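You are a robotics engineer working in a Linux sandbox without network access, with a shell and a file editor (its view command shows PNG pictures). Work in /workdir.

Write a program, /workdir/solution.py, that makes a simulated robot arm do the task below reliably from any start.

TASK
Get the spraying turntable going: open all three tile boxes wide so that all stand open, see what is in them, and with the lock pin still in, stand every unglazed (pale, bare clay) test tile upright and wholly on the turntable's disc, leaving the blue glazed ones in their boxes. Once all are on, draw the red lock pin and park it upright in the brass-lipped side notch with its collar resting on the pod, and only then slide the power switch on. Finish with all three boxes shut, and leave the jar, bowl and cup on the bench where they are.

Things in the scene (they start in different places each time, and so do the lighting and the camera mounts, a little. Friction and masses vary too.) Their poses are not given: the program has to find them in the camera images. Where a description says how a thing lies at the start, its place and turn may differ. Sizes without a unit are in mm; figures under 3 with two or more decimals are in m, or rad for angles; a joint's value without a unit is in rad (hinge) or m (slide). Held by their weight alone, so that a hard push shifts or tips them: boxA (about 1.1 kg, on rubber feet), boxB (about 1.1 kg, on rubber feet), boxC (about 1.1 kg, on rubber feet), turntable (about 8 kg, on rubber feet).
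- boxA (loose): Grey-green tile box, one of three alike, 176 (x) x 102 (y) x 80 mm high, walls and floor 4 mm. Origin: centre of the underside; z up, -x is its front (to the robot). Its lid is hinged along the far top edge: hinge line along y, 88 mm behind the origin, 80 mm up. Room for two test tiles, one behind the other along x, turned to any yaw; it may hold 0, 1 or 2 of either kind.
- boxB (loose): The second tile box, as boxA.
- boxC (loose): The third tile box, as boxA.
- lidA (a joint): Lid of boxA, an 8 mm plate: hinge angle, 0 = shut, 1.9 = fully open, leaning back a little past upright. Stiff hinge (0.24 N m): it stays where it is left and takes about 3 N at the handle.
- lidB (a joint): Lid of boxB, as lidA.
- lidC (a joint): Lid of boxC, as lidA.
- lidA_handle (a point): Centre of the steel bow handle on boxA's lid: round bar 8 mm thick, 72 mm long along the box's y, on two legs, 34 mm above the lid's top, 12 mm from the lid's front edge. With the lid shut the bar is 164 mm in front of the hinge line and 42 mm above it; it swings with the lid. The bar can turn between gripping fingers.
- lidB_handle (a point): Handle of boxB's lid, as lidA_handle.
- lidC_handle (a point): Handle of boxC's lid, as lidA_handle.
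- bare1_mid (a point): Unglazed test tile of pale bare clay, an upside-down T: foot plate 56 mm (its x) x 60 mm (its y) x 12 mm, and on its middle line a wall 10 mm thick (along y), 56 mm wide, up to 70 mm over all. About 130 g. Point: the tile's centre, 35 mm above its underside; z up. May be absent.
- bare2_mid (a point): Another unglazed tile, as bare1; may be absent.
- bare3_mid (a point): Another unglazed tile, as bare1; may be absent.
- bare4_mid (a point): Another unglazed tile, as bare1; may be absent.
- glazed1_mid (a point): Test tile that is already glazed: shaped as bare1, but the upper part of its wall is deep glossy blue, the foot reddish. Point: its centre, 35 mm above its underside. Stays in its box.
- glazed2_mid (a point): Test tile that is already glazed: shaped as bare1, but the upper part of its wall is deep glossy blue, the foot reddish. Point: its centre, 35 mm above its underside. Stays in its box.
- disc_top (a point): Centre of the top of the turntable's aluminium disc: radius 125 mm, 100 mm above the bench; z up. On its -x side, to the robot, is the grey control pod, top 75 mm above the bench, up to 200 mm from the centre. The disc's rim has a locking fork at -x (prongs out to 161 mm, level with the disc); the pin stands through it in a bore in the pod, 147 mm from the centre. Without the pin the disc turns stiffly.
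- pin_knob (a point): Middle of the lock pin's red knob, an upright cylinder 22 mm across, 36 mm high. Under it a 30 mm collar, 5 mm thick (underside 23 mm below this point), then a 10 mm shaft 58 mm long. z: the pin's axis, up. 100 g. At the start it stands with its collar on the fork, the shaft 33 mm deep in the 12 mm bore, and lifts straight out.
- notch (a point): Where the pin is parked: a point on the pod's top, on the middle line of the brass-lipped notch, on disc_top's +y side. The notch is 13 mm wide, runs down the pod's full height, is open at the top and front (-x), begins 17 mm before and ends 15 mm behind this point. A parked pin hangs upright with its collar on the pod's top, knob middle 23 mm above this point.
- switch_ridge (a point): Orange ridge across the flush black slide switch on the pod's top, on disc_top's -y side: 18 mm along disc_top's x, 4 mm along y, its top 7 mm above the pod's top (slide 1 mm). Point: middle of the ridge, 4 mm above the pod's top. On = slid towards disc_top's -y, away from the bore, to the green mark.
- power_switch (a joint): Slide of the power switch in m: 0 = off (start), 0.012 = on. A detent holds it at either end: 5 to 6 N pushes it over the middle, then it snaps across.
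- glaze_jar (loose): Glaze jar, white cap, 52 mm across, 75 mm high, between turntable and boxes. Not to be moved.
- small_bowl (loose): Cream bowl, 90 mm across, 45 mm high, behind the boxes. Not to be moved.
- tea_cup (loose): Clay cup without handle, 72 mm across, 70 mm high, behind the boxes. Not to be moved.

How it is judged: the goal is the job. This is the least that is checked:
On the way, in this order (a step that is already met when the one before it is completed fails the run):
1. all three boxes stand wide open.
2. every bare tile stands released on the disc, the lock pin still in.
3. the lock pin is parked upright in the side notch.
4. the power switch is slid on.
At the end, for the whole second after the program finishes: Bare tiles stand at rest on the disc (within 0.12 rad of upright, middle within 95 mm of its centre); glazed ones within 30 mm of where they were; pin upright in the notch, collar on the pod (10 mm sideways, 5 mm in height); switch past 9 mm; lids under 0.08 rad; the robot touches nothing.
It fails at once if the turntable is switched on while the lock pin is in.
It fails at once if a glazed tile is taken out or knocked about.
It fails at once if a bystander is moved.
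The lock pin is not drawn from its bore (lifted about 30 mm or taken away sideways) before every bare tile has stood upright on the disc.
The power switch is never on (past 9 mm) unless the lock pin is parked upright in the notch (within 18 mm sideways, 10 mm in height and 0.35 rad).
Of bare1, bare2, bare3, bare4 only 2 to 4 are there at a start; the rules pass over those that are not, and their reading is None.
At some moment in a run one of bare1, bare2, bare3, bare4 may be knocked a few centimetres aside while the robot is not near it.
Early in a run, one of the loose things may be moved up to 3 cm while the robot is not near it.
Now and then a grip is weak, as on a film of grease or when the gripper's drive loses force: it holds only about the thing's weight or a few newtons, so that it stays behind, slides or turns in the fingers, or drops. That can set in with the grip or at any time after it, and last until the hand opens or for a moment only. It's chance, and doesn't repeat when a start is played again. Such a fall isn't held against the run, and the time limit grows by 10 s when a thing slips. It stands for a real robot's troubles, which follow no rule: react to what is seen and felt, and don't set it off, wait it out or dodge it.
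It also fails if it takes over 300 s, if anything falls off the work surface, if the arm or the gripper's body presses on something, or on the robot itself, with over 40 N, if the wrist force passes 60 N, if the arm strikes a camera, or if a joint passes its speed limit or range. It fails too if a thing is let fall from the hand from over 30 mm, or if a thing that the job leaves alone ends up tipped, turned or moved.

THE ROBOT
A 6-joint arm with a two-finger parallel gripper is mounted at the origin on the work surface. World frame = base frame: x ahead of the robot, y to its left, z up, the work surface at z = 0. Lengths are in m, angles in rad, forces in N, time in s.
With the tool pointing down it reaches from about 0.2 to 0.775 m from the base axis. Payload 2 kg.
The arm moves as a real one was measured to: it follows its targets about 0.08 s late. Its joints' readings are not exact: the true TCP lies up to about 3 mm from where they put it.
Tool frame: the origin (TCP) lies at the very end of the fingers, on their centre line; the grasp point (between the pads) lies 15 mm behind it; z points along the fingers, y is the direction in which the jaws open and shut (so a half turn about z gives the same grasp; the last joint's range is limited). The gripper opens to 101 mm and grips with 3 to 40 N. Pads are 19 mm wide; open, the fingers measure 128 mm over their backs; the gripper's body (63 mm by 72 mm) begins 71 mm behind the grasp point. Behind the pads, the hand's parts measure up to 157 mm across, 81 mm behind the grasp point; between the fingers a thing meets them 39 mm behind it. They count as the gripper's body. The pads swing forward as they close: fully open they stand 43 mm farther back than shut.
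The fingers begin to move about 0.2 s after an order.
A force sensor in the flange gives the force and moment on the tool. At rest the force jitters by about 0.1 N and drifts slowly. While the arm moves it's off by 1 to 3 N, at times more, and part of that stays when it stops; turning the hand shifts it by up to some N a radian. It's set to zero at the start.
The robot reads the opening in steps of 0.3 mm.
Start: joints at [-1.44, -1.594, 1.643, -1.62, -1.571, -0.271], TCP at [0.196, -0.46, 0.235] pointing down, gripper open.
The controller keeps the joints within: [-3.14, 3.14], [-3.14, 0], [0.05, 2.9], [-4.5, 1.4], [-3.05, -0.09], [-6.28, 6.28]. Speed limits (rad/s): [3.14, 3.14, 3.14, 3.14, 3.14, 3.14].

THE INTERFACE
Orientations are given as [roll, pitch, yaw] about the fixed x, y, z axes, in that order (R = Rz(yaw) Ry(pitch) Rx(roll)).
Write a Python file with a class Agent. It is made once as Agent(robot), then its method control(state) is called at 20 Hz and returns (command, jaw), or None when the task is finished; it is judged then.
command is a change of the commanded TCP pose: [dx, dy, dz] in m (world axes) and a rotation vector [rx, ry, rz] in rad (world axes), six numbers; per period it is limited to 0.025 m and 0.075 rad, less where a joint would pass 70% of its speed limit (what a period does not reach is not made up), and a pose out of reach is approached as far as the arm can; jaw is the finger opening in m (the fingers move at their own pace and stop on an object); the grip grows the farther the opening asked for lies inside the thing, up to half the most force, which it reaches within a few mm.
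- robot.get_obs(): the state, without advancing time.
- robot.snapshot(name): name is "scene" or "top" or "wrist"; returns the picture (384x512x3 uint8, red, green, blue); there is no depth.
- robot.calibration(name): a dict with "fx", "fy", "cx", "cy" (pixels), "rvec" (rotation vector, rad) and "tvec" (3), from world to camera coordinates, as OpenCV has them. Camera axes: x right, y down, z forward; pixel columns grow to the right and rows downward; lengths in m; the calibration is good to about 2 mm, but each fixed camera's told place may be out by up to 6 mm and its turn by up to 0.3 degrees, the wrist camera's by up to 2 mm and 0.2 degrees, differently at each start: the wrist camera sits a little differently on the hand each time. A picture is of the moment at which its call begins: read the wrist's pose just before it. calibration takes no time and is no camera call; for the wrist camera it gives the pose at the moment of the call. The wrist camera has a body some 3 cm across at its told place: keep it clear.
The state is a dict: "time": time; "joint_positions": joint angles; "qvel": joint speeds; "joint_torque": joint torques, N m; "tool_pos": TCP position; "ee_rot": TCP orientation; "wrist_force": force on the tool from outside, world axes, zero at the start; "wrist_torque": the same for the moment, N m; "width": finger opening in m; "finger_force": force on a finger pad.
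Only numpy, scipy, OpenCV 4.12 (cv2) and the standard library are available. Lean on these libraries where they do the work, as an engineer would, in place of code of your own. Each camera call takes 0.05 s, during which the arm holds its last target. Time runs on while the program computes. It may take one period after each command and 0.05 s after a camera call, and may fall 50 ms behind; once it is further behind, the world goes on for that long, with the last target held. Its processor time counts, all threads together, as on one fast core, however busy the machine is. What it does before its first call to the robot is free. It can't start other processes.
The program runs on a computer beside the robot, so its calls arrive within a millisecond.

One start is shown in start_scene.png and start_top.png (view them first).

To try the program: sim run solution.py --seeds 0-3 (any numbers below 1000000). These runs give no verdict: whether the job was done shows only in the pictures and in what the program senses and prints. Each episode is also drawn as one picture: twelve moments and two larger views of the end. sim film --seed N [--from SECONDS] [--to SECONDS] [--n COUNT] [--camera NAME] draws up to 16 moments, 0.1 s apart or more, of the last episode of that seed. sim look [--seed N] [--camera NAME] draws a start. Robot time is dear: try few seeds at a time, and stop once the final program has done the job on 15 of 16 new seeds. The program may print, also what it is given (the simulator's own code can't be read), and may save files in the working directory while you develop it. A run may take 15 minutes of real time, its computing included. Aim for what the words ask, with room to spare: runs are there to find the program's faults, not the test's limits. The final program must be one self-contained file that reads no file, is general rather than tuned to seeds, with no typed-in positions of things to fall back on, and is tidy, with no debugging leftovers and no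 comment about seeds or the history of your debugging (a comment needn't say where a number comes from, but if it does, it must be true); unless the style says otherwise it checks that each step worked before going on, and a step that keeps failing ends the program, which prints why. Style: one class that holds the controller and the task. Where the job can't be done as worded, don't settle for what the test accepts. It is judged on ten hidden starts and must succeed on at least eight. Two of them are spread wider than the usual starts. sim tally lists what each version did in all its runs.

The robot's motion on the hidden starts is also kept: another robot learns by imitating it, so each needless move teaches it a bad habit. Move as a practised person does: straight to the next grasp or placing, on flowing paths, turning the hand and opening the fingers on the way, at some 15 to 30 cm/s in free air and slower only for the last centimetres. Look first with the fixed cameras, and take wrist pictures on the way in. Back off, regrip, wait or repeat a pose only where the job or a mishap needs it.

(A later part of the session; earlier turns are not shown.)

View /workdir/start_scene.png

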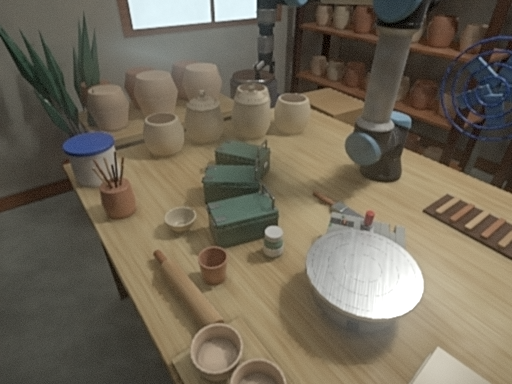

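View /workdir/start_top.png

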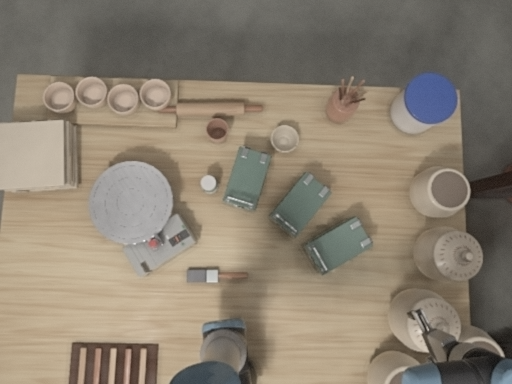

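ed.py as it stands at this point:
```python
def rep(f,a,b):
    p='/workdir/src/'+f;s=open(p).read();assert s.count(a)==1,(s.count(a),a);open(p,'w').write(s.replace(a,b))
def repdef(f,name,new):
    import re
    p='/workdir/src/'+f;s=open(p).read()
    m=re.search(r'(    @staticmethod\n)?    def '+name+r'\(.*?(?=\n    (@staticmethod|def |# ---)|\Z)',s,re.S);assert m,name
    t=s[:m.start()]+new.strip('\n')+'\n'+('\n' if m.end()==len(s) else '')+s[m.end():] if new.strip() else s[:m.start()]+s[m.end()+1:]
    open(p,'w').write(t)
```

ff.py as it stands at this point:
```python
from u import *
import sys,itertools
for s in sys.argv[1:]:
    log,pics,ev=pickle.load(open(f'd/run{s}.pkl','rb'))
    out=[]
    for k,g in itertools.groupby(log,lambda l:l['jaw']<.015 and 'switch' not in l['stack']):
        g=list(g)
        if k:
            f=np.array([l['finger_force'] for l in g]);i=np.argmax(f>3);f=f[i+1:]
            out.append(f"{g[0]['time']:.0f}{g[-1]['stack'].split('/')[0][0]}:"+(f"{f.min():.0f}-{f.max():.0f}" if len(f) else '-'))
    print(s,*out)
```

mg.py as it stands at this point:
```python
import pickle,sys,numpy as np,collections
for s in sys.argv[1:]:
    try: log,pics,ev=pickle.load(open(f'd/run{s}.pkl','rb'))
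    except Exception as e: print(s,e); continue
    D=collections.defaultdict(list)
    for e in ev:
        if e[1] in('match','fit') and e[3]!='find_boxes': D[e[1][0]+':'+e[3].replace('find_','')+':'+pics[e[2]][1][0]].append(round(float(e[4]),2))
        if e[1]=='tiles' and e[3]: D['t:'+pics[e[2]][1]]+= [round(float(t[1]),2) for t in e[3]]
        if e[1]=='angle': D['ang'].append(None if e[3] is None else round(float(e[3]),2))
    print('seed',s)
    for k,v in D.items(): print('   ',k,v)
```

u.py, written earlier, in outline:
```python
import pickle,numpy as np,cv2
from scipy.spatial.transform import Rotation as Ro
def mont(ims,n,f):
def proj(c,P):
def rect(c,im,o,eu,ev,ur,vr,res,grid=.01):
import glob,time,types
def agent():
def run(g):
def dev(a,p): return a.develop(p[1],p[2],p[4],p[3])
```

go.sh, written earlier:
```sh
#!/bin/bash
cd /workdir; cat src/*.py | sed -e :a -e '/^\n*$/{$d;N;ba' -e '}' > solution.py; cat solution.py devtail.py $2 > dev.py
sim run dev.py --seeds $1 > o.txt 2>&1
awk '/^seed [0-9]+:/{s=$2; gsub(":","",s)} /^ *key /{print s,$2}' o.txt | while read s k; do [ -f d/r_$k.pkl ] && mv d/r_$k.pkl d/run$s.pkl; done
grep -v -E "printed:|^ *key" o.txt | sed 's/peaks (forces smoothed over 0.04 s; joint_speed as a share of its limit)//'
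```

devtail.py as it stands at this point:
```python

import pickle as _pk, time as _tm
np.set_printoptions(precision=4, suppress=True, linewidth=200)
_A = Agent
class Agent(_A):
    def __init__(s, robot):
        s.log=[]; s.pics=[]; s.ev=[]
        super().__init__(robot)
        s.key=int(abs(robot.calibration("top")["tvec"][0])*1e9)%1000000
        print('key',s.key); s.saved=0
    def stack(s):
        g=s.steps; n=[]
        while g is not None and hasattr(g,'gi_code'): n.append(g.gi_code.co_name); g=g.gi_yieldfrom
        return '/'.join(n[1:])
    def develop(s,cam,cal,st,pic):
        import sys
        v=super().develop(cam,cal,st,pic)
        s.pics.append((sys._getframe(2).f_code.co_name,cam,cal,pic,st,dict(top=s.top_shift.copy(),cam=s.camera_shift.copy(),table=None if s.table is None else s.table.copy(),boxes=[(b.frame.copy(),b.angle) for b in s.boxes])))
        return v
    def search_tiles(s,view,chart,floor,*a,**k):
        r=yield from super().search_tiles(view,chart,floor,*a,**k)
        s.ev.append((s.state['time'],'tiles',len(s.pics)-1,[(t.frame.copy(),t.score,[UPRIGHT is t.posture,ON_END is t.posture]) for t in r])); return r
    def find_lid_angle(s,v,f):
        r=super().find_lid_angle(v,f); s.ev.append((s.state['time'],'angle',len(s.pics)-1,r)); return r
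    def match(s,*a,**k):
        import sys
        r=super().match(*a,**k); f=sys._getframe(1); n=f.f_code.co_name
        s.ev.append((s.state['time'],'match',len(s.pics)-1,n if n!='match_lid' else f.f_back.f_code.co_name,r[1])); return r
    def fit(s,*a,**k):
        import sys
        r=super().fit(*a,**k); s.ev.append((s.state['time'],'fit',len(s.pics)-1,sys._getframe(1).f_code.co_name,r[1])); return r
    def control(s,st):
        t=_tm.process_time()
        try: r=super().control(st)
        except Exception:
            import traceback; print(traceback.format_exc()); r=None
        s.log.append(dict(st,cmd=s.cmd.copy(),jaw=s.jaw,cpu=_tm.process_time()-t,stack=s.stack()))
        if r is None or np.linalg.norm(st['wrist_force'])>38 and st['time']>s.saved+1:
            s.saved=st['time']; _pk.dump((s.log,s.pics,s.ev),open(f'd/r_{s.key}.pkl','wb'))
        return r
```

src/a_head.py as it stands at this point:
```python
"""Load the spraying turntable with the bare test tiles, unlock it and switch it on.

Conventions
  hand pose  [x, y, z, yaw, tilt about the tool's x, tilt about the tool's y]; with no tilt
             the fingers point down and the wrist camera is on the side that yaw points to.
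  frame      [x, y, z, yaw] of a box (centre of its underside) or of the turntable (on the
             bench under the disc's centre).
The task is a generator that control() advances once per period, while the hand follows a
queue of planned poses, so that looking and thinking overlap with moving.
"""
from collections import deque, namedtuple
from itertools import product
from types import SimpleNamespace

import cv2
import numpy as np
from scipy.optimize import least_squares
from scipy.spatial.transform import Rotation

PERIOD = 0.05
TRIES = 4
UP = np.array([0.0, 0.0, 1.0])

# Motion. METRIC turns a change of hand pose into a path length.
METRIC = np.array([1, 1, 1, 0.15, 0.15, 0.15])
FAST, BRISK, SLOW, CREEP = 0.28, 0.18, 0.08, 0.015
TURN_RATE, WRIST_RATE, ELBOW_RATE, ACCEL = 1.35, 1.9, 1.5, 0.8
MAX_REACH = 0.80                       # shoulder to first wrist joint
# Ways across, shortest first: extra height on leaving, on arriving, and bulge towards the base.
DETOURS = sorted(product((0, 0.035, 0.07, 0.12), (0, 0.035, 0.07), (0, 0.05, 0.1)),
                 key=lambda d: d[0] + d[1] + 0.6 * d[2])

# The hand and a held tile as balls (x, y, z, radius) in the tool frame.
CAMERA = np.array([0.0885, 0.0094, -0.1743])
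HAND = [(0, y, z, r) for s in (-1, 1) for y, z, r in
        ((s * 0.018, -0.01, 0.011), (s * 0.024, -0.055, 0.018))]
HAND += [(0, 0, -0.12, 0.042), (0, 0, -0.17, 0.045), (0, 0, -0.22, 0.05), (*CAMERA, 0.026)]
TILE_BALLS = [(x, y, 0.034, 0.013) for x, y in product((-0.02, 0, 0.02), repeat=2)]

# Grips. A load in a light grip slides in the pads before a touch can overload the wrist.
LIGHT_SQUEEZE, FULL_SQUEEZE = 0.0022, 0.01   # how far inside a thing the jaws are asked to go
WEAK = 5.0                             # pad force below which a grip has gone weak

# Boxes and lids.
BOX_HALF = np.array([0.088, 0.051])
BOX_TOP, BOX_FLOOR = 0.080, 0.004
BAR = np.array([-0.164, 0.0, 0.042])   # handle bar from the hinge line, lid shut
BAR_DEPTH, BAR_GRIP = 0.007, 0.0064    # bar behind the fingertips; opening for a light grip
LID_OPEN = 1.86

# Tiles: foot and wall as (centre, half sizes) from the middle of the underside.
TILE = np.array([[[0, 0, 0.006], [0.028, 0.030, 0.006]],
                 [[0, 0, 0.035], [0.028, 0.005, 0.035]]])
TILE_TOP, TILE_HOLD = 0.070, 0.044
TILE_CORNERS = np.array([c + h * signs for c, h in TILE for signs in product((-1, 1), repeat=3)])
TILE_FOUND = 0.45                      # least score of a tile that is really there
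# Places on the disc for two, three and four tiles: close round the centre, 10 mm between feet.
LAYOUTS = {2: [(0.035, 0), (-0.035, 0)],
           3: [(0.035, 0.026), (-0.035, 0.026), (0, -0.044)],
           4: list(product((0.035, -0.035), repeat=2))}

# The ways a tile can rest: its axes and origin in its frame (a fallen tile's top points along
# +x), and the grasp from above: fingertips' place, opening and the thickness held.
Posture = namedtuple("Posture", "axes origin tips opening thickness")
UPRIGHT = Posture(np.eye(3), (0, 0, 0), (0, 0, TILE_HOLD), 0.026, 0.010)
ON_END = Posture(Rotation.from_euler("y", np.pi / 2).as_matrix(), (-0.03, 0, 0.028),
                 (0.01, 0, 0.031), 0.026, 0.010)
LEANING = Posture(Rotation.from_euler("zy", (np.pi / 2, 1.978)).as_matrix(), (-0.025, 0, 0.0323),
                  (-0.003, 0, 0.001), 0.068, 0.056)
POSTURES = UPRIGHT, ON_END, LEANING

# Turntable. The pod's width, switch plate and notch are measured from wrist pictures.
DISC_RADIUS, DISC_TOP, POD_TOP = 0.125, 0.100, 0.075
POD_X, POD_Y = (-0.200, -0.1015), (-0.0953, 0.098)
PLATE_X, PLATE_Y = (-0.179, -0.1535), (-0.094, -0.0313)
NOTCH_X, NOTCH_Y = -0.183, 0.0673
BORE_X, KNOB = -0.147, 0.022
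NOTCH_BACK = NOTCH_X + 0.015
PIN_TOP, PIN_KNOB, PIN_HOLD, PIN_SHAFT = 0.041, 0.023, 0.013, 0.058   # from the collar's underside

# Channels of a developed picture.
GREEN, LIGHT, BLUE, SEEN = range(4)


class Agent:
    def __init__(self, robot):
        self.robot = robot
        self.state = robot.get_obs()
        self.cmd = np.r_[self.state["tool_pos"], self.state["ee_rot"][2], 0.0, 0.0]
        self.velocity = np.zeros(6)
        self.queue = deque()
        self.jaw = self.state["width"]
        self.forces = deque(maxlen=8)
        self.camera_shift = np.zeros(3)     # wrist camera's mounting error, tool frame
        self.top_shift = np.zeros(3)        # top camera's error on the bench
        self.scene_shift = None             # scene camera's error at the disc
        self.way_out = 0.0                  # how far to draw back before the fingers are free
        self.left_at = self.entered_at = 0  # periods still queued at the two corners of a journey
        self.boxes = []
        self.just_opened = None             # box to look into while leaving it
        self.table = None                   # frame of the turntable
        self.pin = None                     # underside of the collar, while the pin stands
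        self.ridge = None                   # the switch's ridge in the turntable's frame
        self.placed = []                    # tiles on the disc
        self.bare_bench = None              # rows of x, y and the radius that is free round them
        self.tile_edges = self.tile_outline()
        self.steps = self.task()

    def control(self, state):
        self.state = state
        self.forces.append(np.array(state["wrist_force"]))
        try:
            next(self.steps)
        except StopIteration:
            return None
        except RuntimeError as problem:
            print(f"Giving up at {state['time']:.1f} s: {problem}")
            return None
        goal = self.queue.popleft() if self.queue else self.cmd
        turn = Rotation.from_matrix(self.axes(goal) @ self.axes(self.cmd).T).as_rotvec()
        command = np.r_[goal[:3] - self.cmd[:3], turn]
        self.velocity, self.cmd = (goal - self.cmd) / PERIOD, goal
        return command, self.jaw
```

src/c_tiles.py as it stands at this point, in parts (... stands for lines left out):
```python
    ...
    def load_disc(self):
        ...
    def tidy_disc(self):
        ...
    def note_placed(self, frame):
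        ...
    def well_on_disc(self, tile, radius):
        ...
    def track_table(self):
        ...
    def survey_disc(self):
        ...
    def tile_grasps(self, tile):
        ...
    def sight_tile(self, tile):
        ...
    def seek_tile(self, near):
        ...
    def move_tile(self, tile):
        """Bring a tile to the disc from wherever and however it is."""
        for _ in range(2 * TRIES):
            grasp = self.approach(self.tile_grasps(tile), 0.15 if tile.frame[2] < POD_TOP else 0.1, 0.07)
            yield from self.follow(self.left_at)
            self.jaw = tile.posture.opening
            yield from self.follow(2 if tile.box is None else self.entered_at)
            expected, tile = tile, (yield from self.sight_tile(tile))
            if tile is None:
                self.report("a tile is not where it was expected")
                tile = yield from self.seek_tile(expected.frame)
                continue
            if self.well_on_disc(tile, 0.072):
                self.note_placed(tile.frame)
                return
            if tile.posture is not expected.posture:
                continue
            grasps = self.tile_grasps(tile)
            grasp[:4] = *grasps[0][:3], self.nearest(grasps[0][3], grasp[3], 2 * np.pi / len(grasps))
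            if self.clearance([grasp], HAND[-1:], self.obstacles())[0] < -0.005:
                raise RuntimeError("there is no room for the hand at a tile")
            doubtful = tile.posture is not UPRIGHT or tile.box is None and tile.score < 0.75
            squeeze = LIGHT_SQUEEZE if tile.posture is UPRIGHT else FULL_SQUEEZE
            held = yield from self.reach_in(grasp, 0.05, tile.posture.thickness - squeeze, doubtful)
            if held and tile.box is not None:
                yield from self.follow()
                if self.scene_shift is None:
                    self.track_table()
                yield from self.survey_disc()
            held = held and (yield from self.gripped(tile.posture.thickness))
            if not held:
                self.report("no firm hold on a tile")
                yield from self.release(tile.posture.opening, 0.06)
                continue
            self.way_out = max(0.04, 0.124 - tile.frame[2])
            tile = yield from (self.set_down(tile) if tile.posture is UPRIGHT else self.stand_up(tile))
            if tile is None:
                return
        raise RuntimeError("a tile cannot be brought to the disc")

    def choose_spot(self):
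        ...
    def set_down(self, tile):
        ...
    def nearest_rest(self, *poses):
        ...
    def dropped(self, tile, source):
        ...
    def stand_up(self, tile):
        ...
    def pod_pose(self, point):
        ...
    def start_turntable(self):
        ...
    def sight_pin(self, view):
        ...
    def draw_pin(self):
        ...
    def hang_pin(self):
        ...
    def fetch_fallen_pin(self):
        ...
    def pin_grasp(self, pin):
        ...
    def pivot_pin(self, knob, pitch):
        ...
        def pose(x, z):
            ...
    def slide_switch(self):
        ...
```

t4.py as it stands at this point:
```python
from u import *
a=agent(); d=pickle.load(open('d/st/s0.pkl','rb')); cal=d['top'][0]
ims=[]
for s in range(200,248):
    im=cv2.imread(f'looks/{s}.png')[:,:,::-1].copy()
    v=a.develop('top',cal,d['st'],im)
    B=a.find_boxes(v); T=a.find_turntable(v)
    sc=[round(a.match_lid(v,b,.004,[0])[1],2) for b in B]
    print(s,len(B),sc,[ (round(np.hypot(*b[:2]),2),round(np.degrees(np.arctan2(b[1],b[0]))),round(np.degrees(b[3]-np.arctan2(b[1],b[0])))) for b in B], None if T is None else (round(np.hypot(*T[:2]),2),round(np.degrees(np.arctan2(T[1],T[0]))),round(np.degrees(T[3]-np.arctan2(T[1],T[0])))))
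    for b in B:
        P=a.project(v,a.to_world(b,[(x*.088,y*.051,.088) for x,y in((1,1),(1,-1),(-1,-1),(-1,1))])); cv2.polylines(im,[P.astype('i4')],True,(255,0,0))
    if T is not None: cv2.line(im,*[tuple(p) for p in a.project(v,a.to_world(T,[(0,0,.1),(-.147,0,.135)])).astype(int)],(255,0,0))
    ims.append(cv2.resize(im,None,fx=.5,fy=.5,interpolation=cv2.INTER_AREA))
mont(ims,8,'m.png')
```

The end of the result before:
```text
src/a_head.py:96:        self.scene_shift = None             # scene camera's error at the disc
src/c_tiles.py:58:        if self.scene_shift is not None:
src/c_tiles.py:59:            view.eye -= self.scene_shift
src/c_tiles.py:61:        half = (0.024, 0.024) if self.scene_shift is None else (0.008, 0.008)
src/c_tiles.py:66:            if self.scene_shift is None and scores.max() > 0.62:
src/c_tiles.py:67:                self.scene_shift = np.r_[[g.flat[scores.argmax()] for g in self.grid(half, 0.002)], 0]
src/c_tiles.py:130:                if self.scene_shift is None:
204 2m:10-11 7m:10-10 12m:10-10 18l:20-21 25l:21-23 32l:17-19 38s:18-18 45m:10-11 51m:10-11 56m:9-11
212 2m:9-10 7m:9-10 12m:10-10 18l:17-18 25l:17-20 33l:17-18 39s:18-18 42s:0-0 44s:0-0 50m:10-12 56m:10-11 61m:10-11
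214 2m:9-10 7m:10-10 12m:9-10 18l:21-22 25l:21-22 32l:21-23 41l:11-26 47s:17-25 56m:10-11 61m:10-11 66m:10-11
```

```bash
cd /workdir && python - <<'E'
import pickle,numpy as np
for s in (214,215,204,212,217,225,231):
    log,pics,ev=pickle.load(open(f'd/run{s}.pkl','rb'))
    for i,(k,l) in enumerate(zip(log,log[1:])):
        if l['stack'].endswith('carry') and k['stack'].endswith('carry') and abs(l['finger_force']-k['finger_force'])>.12*k['finger_force']:
            print(s,round(l['time'],2),l['stack'].split('/')[-2],round(l['cmd'][2]*1e3),[(round(m['finger_force'],1),round(m['width']*1e3,1)) for m in log[i-1:i+4]])
E
```

```text
214 42.12 set_down 175 [(17.7, 9.4), (17.7, 9.4), (10.6, 9.7), (23.0, 9.1), (23.0, 9.1)]
214 42.17 set_down 175 [(17.7, 9.4), (10.6, 9.7), (23.0, 9.1), (23.0, 9.1), (23.0, 9.1)]
215 27.88 set_down 172 [(18.3, 9.4), (18.3, 9.4), (10.4, 9.7), (24.0, 8.8), (24.6, 8.8)]
215 27.93 set_down 173 [(18.3, 9.4), (10.4, 9.7), (24.0, 8.8), (24.6, 8.8), (24.6, 8.8)]
215 35.33 hang_pin 154 [(17.7, 21.3), (17.5, 21.3), (9.9, 21.6), (8.7, 21.6), (23.3, 20.7)]
215 35.43 hang_pin 150 [(9.9, 21.6), (8.7, 21.6), (23.3, 20.7), (23.3, 20.7), (23.3, 20.7)]
```

```bash
cd /workdir && python - <<'E'
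from ed import *
repdef('e_motion.py','carry','''    def carry(self, goal, thickness, regardless=False):
        """Follow the queue with a load, down to a touch over the goal; "down", "weak" or "lost".

        Unless told to go on regardless, it stops once the grip is weak, and after a mere lapse
        of the grip it lowers the load slowly, as that may now hang lower.
        """
        faint, lapsed = 0, False
        while not self.arrived():
            force = self.state["finger_force"]
            faint = faint + 1 if force < (0.2 if regardless else WEAK) else 0
            if self.state["width"] < thickness - 0.005 or faint > 1 and force < 0.2:
                self.halt()
                return "lost"
            if faint > 1:
                return "weak"
            if np.linalg.norm((self.cmd - goal)[:2]) < 0.002 and self.velocity[2] < 0:
                if self.touching(-UP, 4):
                    yield from self.relieve()
                    break
                if lapsed and not regardless and self.cmd[2] < goal[2] + 0.045:
                    self.plan((self.raised(goal, -0.01), 2 * CREEP, 0))
                    lapsed = False
            yield
            lapsed = lapsed or self.state["finger_force"] < 0.8 * force
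        return "down"
''')
E
sed -i 's/weak=0\.2/regardless=True/' src/*.py; grep -n "regardless" src/*.py | cut -c1-140; sed -i 's/if r is None or np.linalg.norm/s.pics=s.pics[:80]\n        if r is None or np.linalg.norm/' devtail.py; sed -i 's/^        s.pics=s.pics\[:80\]/        del s.pics[80:]/' devtail.py; ./go.sh 208,212,219,221,230,239,241,244; python ff.py 208 212 219 221 230 239 241 244
```

```text
src/c_tiles.py:221:        if (yield from self.carry(spot, tile.posture.thickness, regardless=True)) == "lost":
src/c_tiles.py:368:        if (yield from self.carry(seat, KNOB, regardless=True)) == "lost":
src/e_motion.py:201:    def carry(self, goal, thickness, regardless=False):
src/e_motion.py:204:        Unless told to go on regardless, it stops once the grip is weak, and after a mere lapse
src/e_motion.py:210:            faint = faint + 1 if force < (0.2 if regardless else WEAK) else 0
src/e_motion.py:220:                if lapsed and not regardless and self.cmd[2] < goal[2] + 0.045:
src/e_motion.py:238:        return (yield from self.carry(goal, thickness, regardless=True))
seed 208: ran (64.63 s, 0.08 s of it while the program computed)
  : {'wrist_N': 22.14, 'joint_speed': 0.57}
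seed 212: ran (62.11 s, 0.06 s of it while the program computed)
  : {'wrist_N': 19.59, 'joint_speed': 0.57}
seed 219: ran (65.23 s, 0.07 s of it while the program computed)
  : {'wrist_N': 22.29, 'joint_speed': 0.56}
seed 221: ran (52.88 s, 0.07 s of it while the program computed)
  : {'wrist_N': 20.7, 'joint_speed': 0.52}
seed 230: ran (59.03 s, 0.08 s of it while the program computed)
  : {'wrist_N': 21.44, 'joint_speed': 0.6}
seed 239: ran (61.58 s, 0.08 s of it while the program computed)
  : {'wrist_N': 21.84, 'joint_speed': 0.53}
seed 241: ran (55.57 s, 0.07 s of it while the program computed)
  : {'wrist_N': 22.58, 'joint_speed': 0.53}
seed 244: ran (69.17 s, 0.07 s of it while the program computed)
  : {'wrist_N': 16.92, 'joint_speed': 0.57}
seed 208 drawn, picture: /workdir/pics/film_67_208.png
seed 212 drawn, picture: /workdir/pics/film_67_212.png
seed 219 drawn, picture: /workdir/pics/film_67_219.png
seed 221 drawn, picture: /workdir/pics/film_67_221.png
seed 230 drawn, picture: /workdir/pics/film_67_230.png
seed 239 drawn, picture: /workdir/pics/film_67_239.png
seed 241 drawn, picture: /workdir/pics/film_67_241.png
seed 244 drawn, picture: /workdir/pics/film_67_244.png
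8 run
208 2m:10-10 7m:10-10 12m:9-10 17l:19-20 26l:19-21 35l:18-20 50m:10-11 55m:10-11 60m:10-11
212 2m:9-10 7m:9-10 12m:10-10 18l:17-18 25l:17-20 33l:17-18 47m:10-12 52m:10-10 57m:10-10
219 2m:9-10 7m:9-10 12m:9-10 18l:19-20 24l:19-21 30l:19-20 37l:19-21 50m:10-11 55m:10-11 60m:10-11
221 2m:9-10 7m:9-10 12m:9-10 17l:17-19 24l:18-19 38m:10-11 43m:10-11 48m:10-11
230 2m:10-10 7m:10-10 12m:10-10 17l:18-19 23l:19-20 30l:18-19 44m:10-11 49m:10-11 54m:10-12
239 2m:9-10 7m:9-10 12m:9-10 17l:19-21 24l:10-21 33l:19-20 47m:10-11 52m:10-10 57m:10-11
241 2m:9-10 7m:9-10 13m:10-10 18l:17-19 25l:17-19 40m:10-11 45m:10-12 51m:10-11
244 2m:9-10 7m:9-10 12m:9-10 17l:17-18 24l:19-20 32l:19-20 40l:18-19 54m:10-11 60m:10-11 64m:10-11
```

```bash
cd /workdir && python - <<'E'
from ed import *
rep('a_head.py','''
# Grips. A load in a light grip slides in the pads before a touch can overload the wrist.
LIGHT_SQUEEZE, FULL_SQUEEZE = 0.0022, 0.01   # how far inside a thing the jaws are asked to go
''','''SQUEEZE = 0.01                         # how far inside a thing the jaws are asked to go
''')
rep('c_tiles.py','''            squeeze = LIGHT_SQUEEZE if tile.posture is UPRIGHT else FULL_SQUEEZE
''','')
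rep('c_tiles.py','thickness - squeeze','thickness - SQUEEZE')
rep('c_tiles.py','LIGHT_SQUEEZE','SQUEEZE')
rep('c_tiles.py','FULL_SQUEEZE','SQUEEZE')
E
python mg.py 208 219 221 230 239 241 244 | grep -v -E "disc|calib"; cat > ends.py <<'E'
import sys,cv2,glob,os,numpy as np
ims=[]
for s in sys.argv[1:]:
    f=max(glob.glob(f'pics/film_*_{s}.png'),key=os.path.getmtime); im=cv2.imread(f)
    t=im[675+40:675+360,600+40:600+520].copy(); sc=cv2.resize(im[450+40:675,900+40:1200-20],(415,320),interpolation=cv2.INTER_CUBIC)
    t=np.hstack([t,sc]); cv2.putText(t,s,(5,25),0,.8,(0,0,255),2); ims.append(t)
ims+=[ims[0]*0]*(len(ims)%2)
cv2.imwrite('m.png',np.vstack([np.hstack(ims[i:i+2]) for i in range(0,len(ims),2)]))
E
python ends.py 208 212 219 221 230 239 241 244; sim tally | tail -4
```

View /workdir/m.png

```text
seed 208
    m:shut_box:w [0.88, 0.89, 0.89]
    f:shut_box:w [1.0, 0.98, 0.98]
    f:track_box:w [0.59, 0.67, 0.59, 0.75, 0.86, 0.62, 0.73, 0.71, 0.64]
    t:wrist [1.05, 0.92, 0.89, 1.02, 0.95, 1.03, 1.01, 0.95, 1.08, 0.93]
    m:pod:w [0.77]
    f:pod:w [0.92]
    m:knob:w [0.9, 0.0, 0.94]
    ang [1.87, 1.87, 1.84]
seed 219
    m:shut_box:w [0.91, 0.9, 0.89]
    f:shut_box:w [0.97, 1.0, 0.99]
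    f:track_box:w [0.71, 0.63, 0.67, 0.86, 0.6, 0.83, 0.7, 0.55, 0.6, 0.68]
    t:wrist [1.04, 0.94, 1.02, 0.99, 1.0, 0.83, 0.93, 0.87, 0.98, 0.65, 1.01, 0.79]
    m:pod:w [0.78]
    f:pod:w [0.96]
    m:knob:w [0.91, 0.15, 0.94]
    ang [1.87, 1.84, 1.87]
seed 221
    m:shut_box:w [0.89, 0.9, 0.9]
    f:shut_box:w [0.89, 0.97, 0.96]
    f:track_box:w [0.83, 0.85, 0.91, 0.99, 0.96, 0.92, 0.65, 0.67]
    t:wrist [0.96, 0.95, 0.82, 0.85, 0.9, 0.83]
    m:pod:w [0.81]
    f:pod:w [0.95]
    m:knob:w [0.8, 0.06, 0.9]
    ang [1.87, 1.87, 1.87]
seed 230
    m:shut_box:w [0.9, 0.88, 0.87]
    f:shut_box:w [0.98, 0.92, 0.9]
    f:track_box:w [0.83, 0.65, 0.65, 0.67, 0.57, 0.93, 0.74, 0.74, 0.78]
    t:wrist [1.04, 0.98, 1.09, 1.06, 0.94, 0.99, 0.98, 1.06, 1.09, 1.04]
    m:pod:w [0.79]
    f:pod:w [0.93]
    m:knob:w [0.88, 0.1, 0.94]
    ang [1.84, 1.87, 1.86]
seed 239
    m:shut_box:w [0.89, 0.91, 0.88]
    f:shut_box:w [0.89, 0.97, 0.95]
    f:track_box:w [0.94, 0.73, 0.65, 0.66, 0.7, 0.97, 0.6, 0.68, 0.85]
    t:wrist [0.9, 1.07, 0.92, 0.97, 0.92, 0.96, 0.9, 1.1, 0.96, 0.83]
    m:pod:w [0.81]
    f:pod:w [0.94]
    m:knob:w [0.89, 0.07, 0.96]
    ang [1.87, 1.87, 1.87]
seed 241
    m:shut_box:w [0.9, 0.91, 0.89]
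    f:shut_box:w [0.92, 0.89, 0.85]
    f:track_box:w [0.69, 0.99, 0.79, 0.87, 0.86, 0.82, 0.81, 0.59]
    t:wrist [1.0, 0.99, 1.03, 0.93, 1.03, 1.0, 0.89]
    m:pod:w [0.79]
    f:pod:w [0.92]
    m:knob:w [0.88, 0.0, 0.94]
    ang [1.87, 1.87, 1.87]
seed 244
    m:shut_box:w [0.9, 0.91, 0.91]
    f:shut_box:w [0.94, 0.89, 0.94]
    f:track_box:w [0.6, 0.63, 0.72, 0.88, 1.0, 0.72, 0.64, 0.74, 0.64, 0.6]
    t:wrist [1.04, 0.98, 1.02, 0.91, 0.91, 0.9, 0.91, 0.75, 0.96, 0.77, 0.52, 0.85]
    m:pod:w [0.79]
    f:pod:w [0.92]
    m:knob:w [0.86, 0.05, 0.88]
    ang [1.87, 1.79, 1.82]
version 15, dev.py: 2 runs, on seeds 8-9; peak wrist force 62 N, highest fall 22 mm, largest shift of a thing to be left alone 0 mm
version 16, dev.py: 8 runs, on seeds 204,212,214-215,217,219,225,231; peak wrist force 41 N, highest fall 0 mm, largest shift of a thing to be left alone 14 mm
version 17, dev.py: 8 runs, on seeds 208,212,219,221,230,239,241,244; peak wrist force 23 N, highest fall 1 mm, largest shift of a thing to be left alone 5 mm
The program as it stands hasn't run.
```

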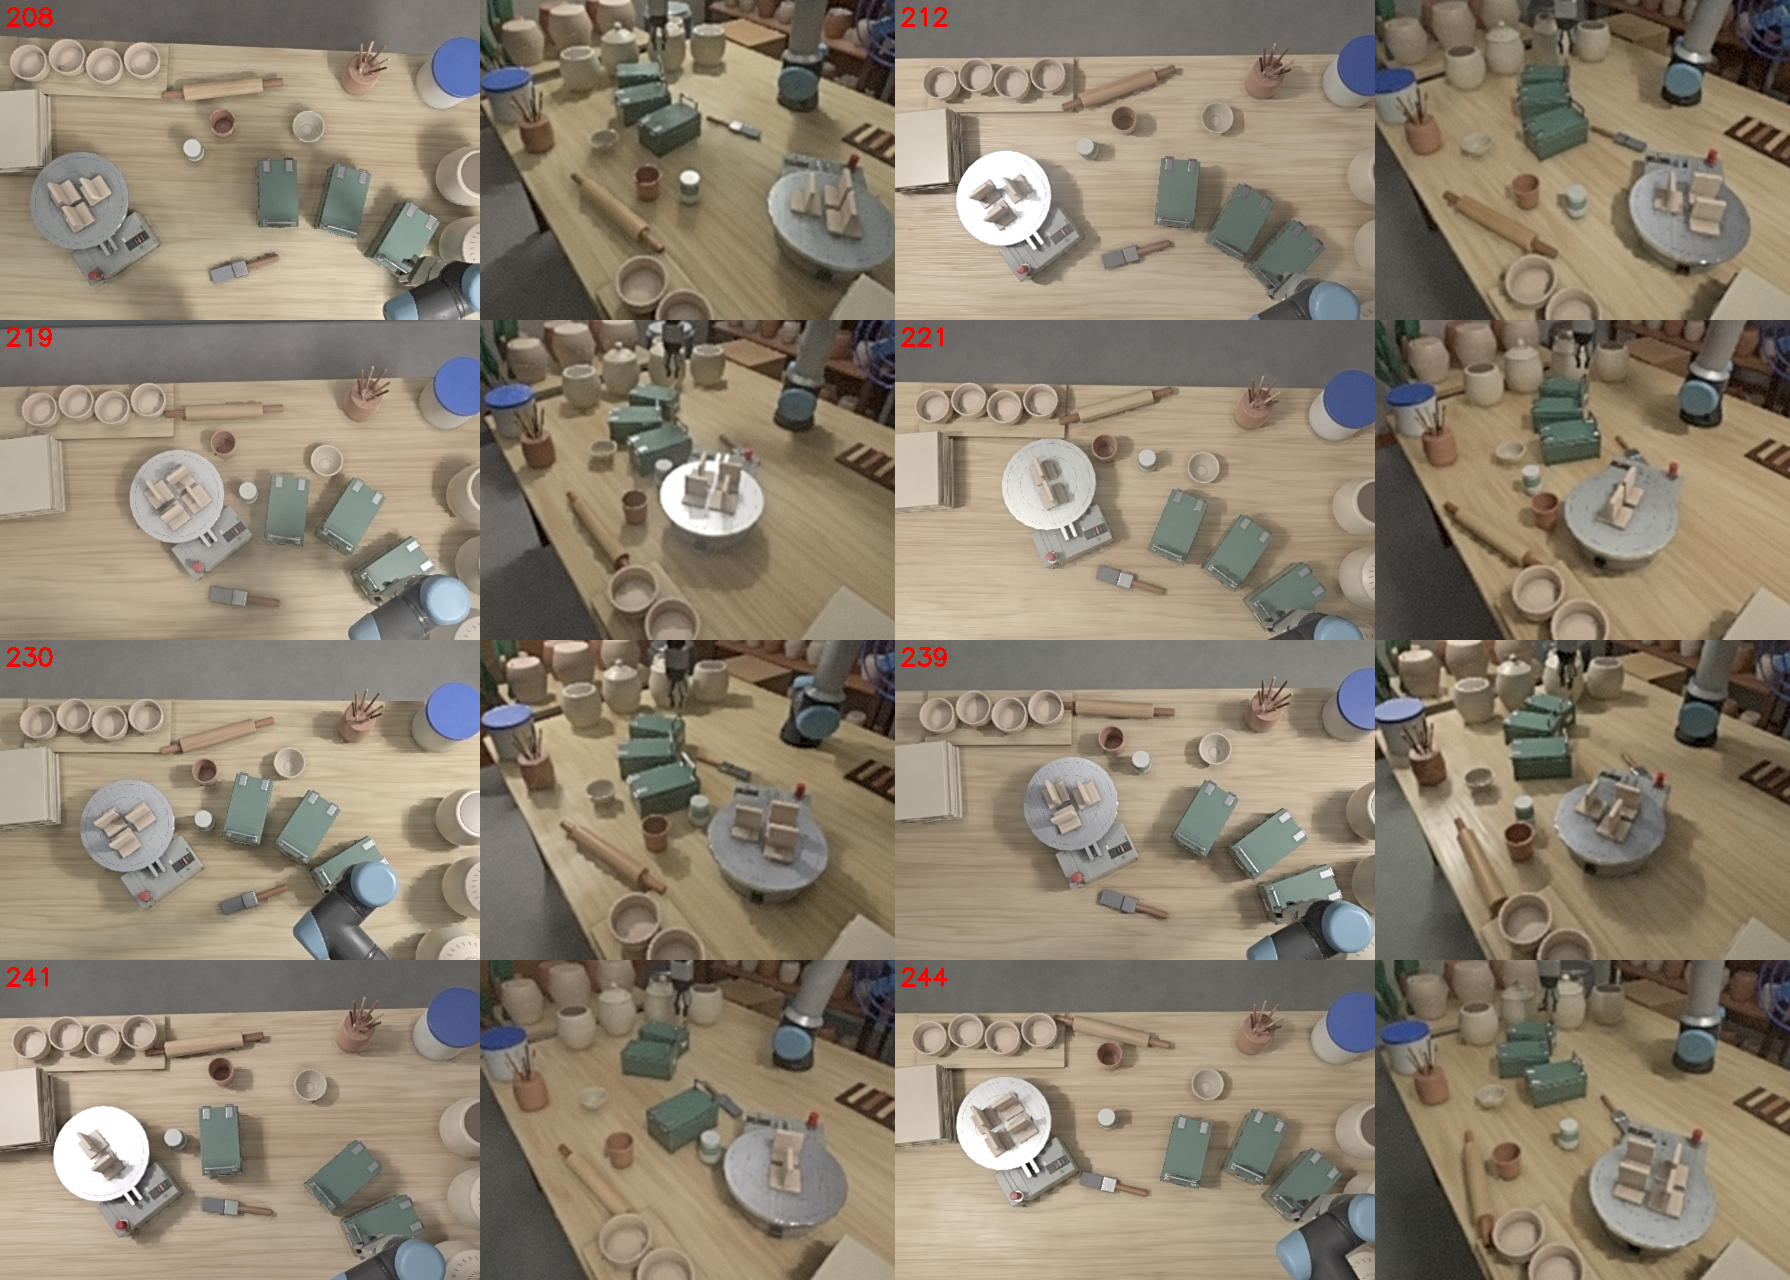

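```bash
cd /workdir && cat > df.py <<'E'
import sys,cv2,glob,os,numpy as np
ims=[]
for s in sys.argv[2:]:
    f=max(glob.glob(f'pics/film_{sys.argv[1]}_{s}.png'),key=os.path.getmtime); e=cv2.imread(f)[675:,600:]
    a=cv2.resize(cv2.imread(f'looks/{s}.png'),(600,450),interpolation=cv2.INTER_CUBIC)
    g=[cv2.cvtColor(x,cv2.COLOR_BGR2GRAY).astype('f4') for x in (a,e)]; g[1]*=np.median(g[0]/(g[1]+1))
    t=np.clip(np.dstack([g[1],g[1],g[0]]),0,255).astype('u1')[80:340,80:520]; t=cv2.resize(t,None,fx=1.5,fy=1.5,interpolation=cv2.INTER_CUBIC)
    cv2.putText(t,s,(5,25),0,.8,(0,0,255),2); ims.append(t)
ims+=[ims[0]*0]*(-len(ims)%3)
cv2.imwrite('m.png',np.vstack([np.hstack(ims[i:i+3]) for i in range(0,len(ims),3)]))
E
python df.py 59 204 212 214 215 217 219 225 231; sim tally --help 2>&1 | head
```

View /workdir/m.png

```text
usage: sim tally [-h] [program]

positional arguments:
  program

options:
  -h, --help  show this help message and exit
```

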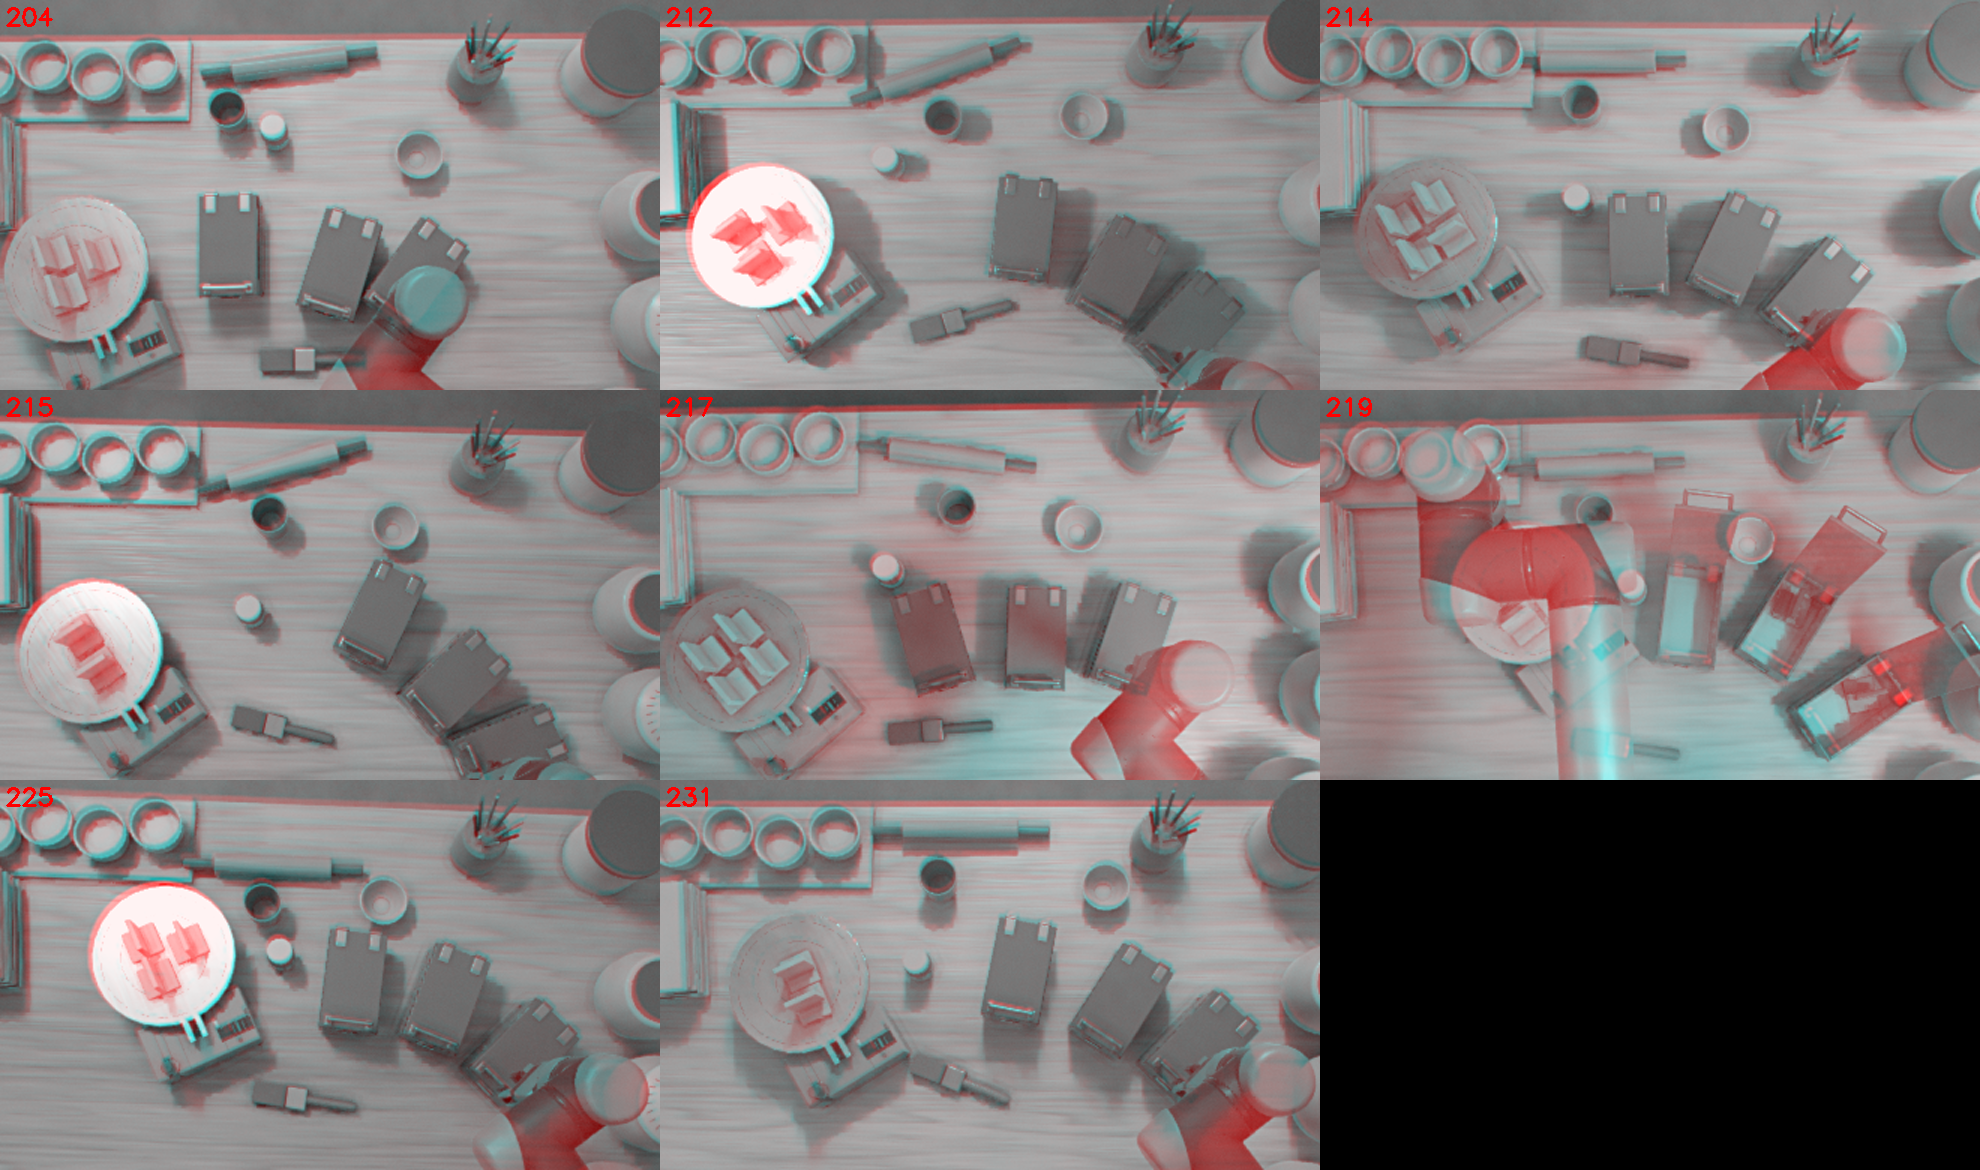

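```bash
cd /workdir && cat > gz.py <<'E'
from u import *
from types import SimpleNamespace as NS
import sys
a=agent()
for s in sys.argv[1:]:
    log,pics,ev=pickle.load(open(f'd/run{s}.pkl','rb'))
    first=[p for p in pics if p[0]=='look_in_passing'][:3]; last=[p for p in pics if p[0]=='sight_lid'][-3:][::-1]
    out=[]
    for k in range(3):
        r=[]
        for p in (first[k],last[k]):
            a.camera_shift=p[5]['cam']; b=NS(frame=p[5]['boxes'][k][0].copy())
            r.append([t for t in run(a.tiles_in_box(dev(a,p),b)) if t.kind=='glazed'])
        for t in r[0]:
            if r[1]:
                u=min(r[1],key=lambda u:np.linalg.norm(u.frame[:2]-t.frame[:2])); out.append((k,((u.frame-t.frame)[:2]*1e3).round().tolist(),round(float(a.nearest(u.frame[3]-t.frame[3],0,np.pi)),2),round(float(u.score),2)))
            else: out.append((k,None))
    print(s,out)
E
python gz.py 204 214 215 217 225 231 208 212 219 221 230 239 241 244; python - <<'E'
import pickle,cv2,numpy as np
log,pics,ev=pickle.load(open('/workdir/d/run231.pkl','rb'))
P=[p for p in pics if p[1]=='scene']; T=[p for p in pics if p[1]=='top']
def an(a,b):
    g=[cv2.cvtColor(x,cv2.COLOR_RGB2GRAY) for x in (a,b)]; return cv2.resize(np.dstack([g[1],g[1],g[0]]),None,fx=1.8,fy=1.8)
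cv2.imwrite('/workdir/m.png',np.hstack([an(T[0][3],T[1][3]),an(P[0][3],P[-1][3])]))
E
```

View /workdir/m.png

```text
204 [(0, [7.0, -9.0], 0.17, 0.69), (2, [-1.0, 1.0], 0.05, 0.97)]
214 [(1, [-1.0, 2.0], 0.0, 0.87), (2, [0.0, -1.0], 0.05, 0.88)]
215 [(0, [1.0, 1.0], 0.0, 0.76), (2, [-1.0, 0.0], -0.05, 1.14)]
217 [(2, [2.0, -0.0], -0.1, 0.79), (2, [2.0, -4.0], 0.0, 0.88)]
225 [(0, [-1.0, 1.0], 0.0, 1.01), (1, [-1.0, 0.0], 0.0, 1.04)]
231 [(2, [-1.0, 0.0], -0.05, 0.97), (2, [-1.0, 0.0], 0.0, 0.83)]
208 [(0, [-0.0, 1.0], 0.0, 1.08), (2, [-2.0, 1.0], -0.1, 0.92)]
212 [(0, [1.0, -1.0], 0.0, 1.07), (0, [1.0, -2.0], 0.0, 0.75)]
219 [(0, [1.0, 2.0], 0.0, 0.95), (1, [-0.0, 1.0], 0.05, 0.96)]
221 [(0, [0.0, 1.0], 0.0, 0.73), (0, [2.0, 1.0], 0.0, 0.98)]
230 [(0, [-0.0, 2.0], 0.05, 0.81), (1, [-2.0, 3.0], 0.0, 0.97)]
239 [(1, [1.0, 2.0], 0.05, 1.06), (2, [-0.0, 1.0], 0.0, 0.95)]
241 [(0, [3.0, -3.0], -0.12, 0.69), (1, [-1.0, 1.0], -0.05, 0.77)]
244 [(0, [0.0, 0.0], 0.0, 1.0), (0, [-0.0, 1.0], 0.0, 1.0)]
```

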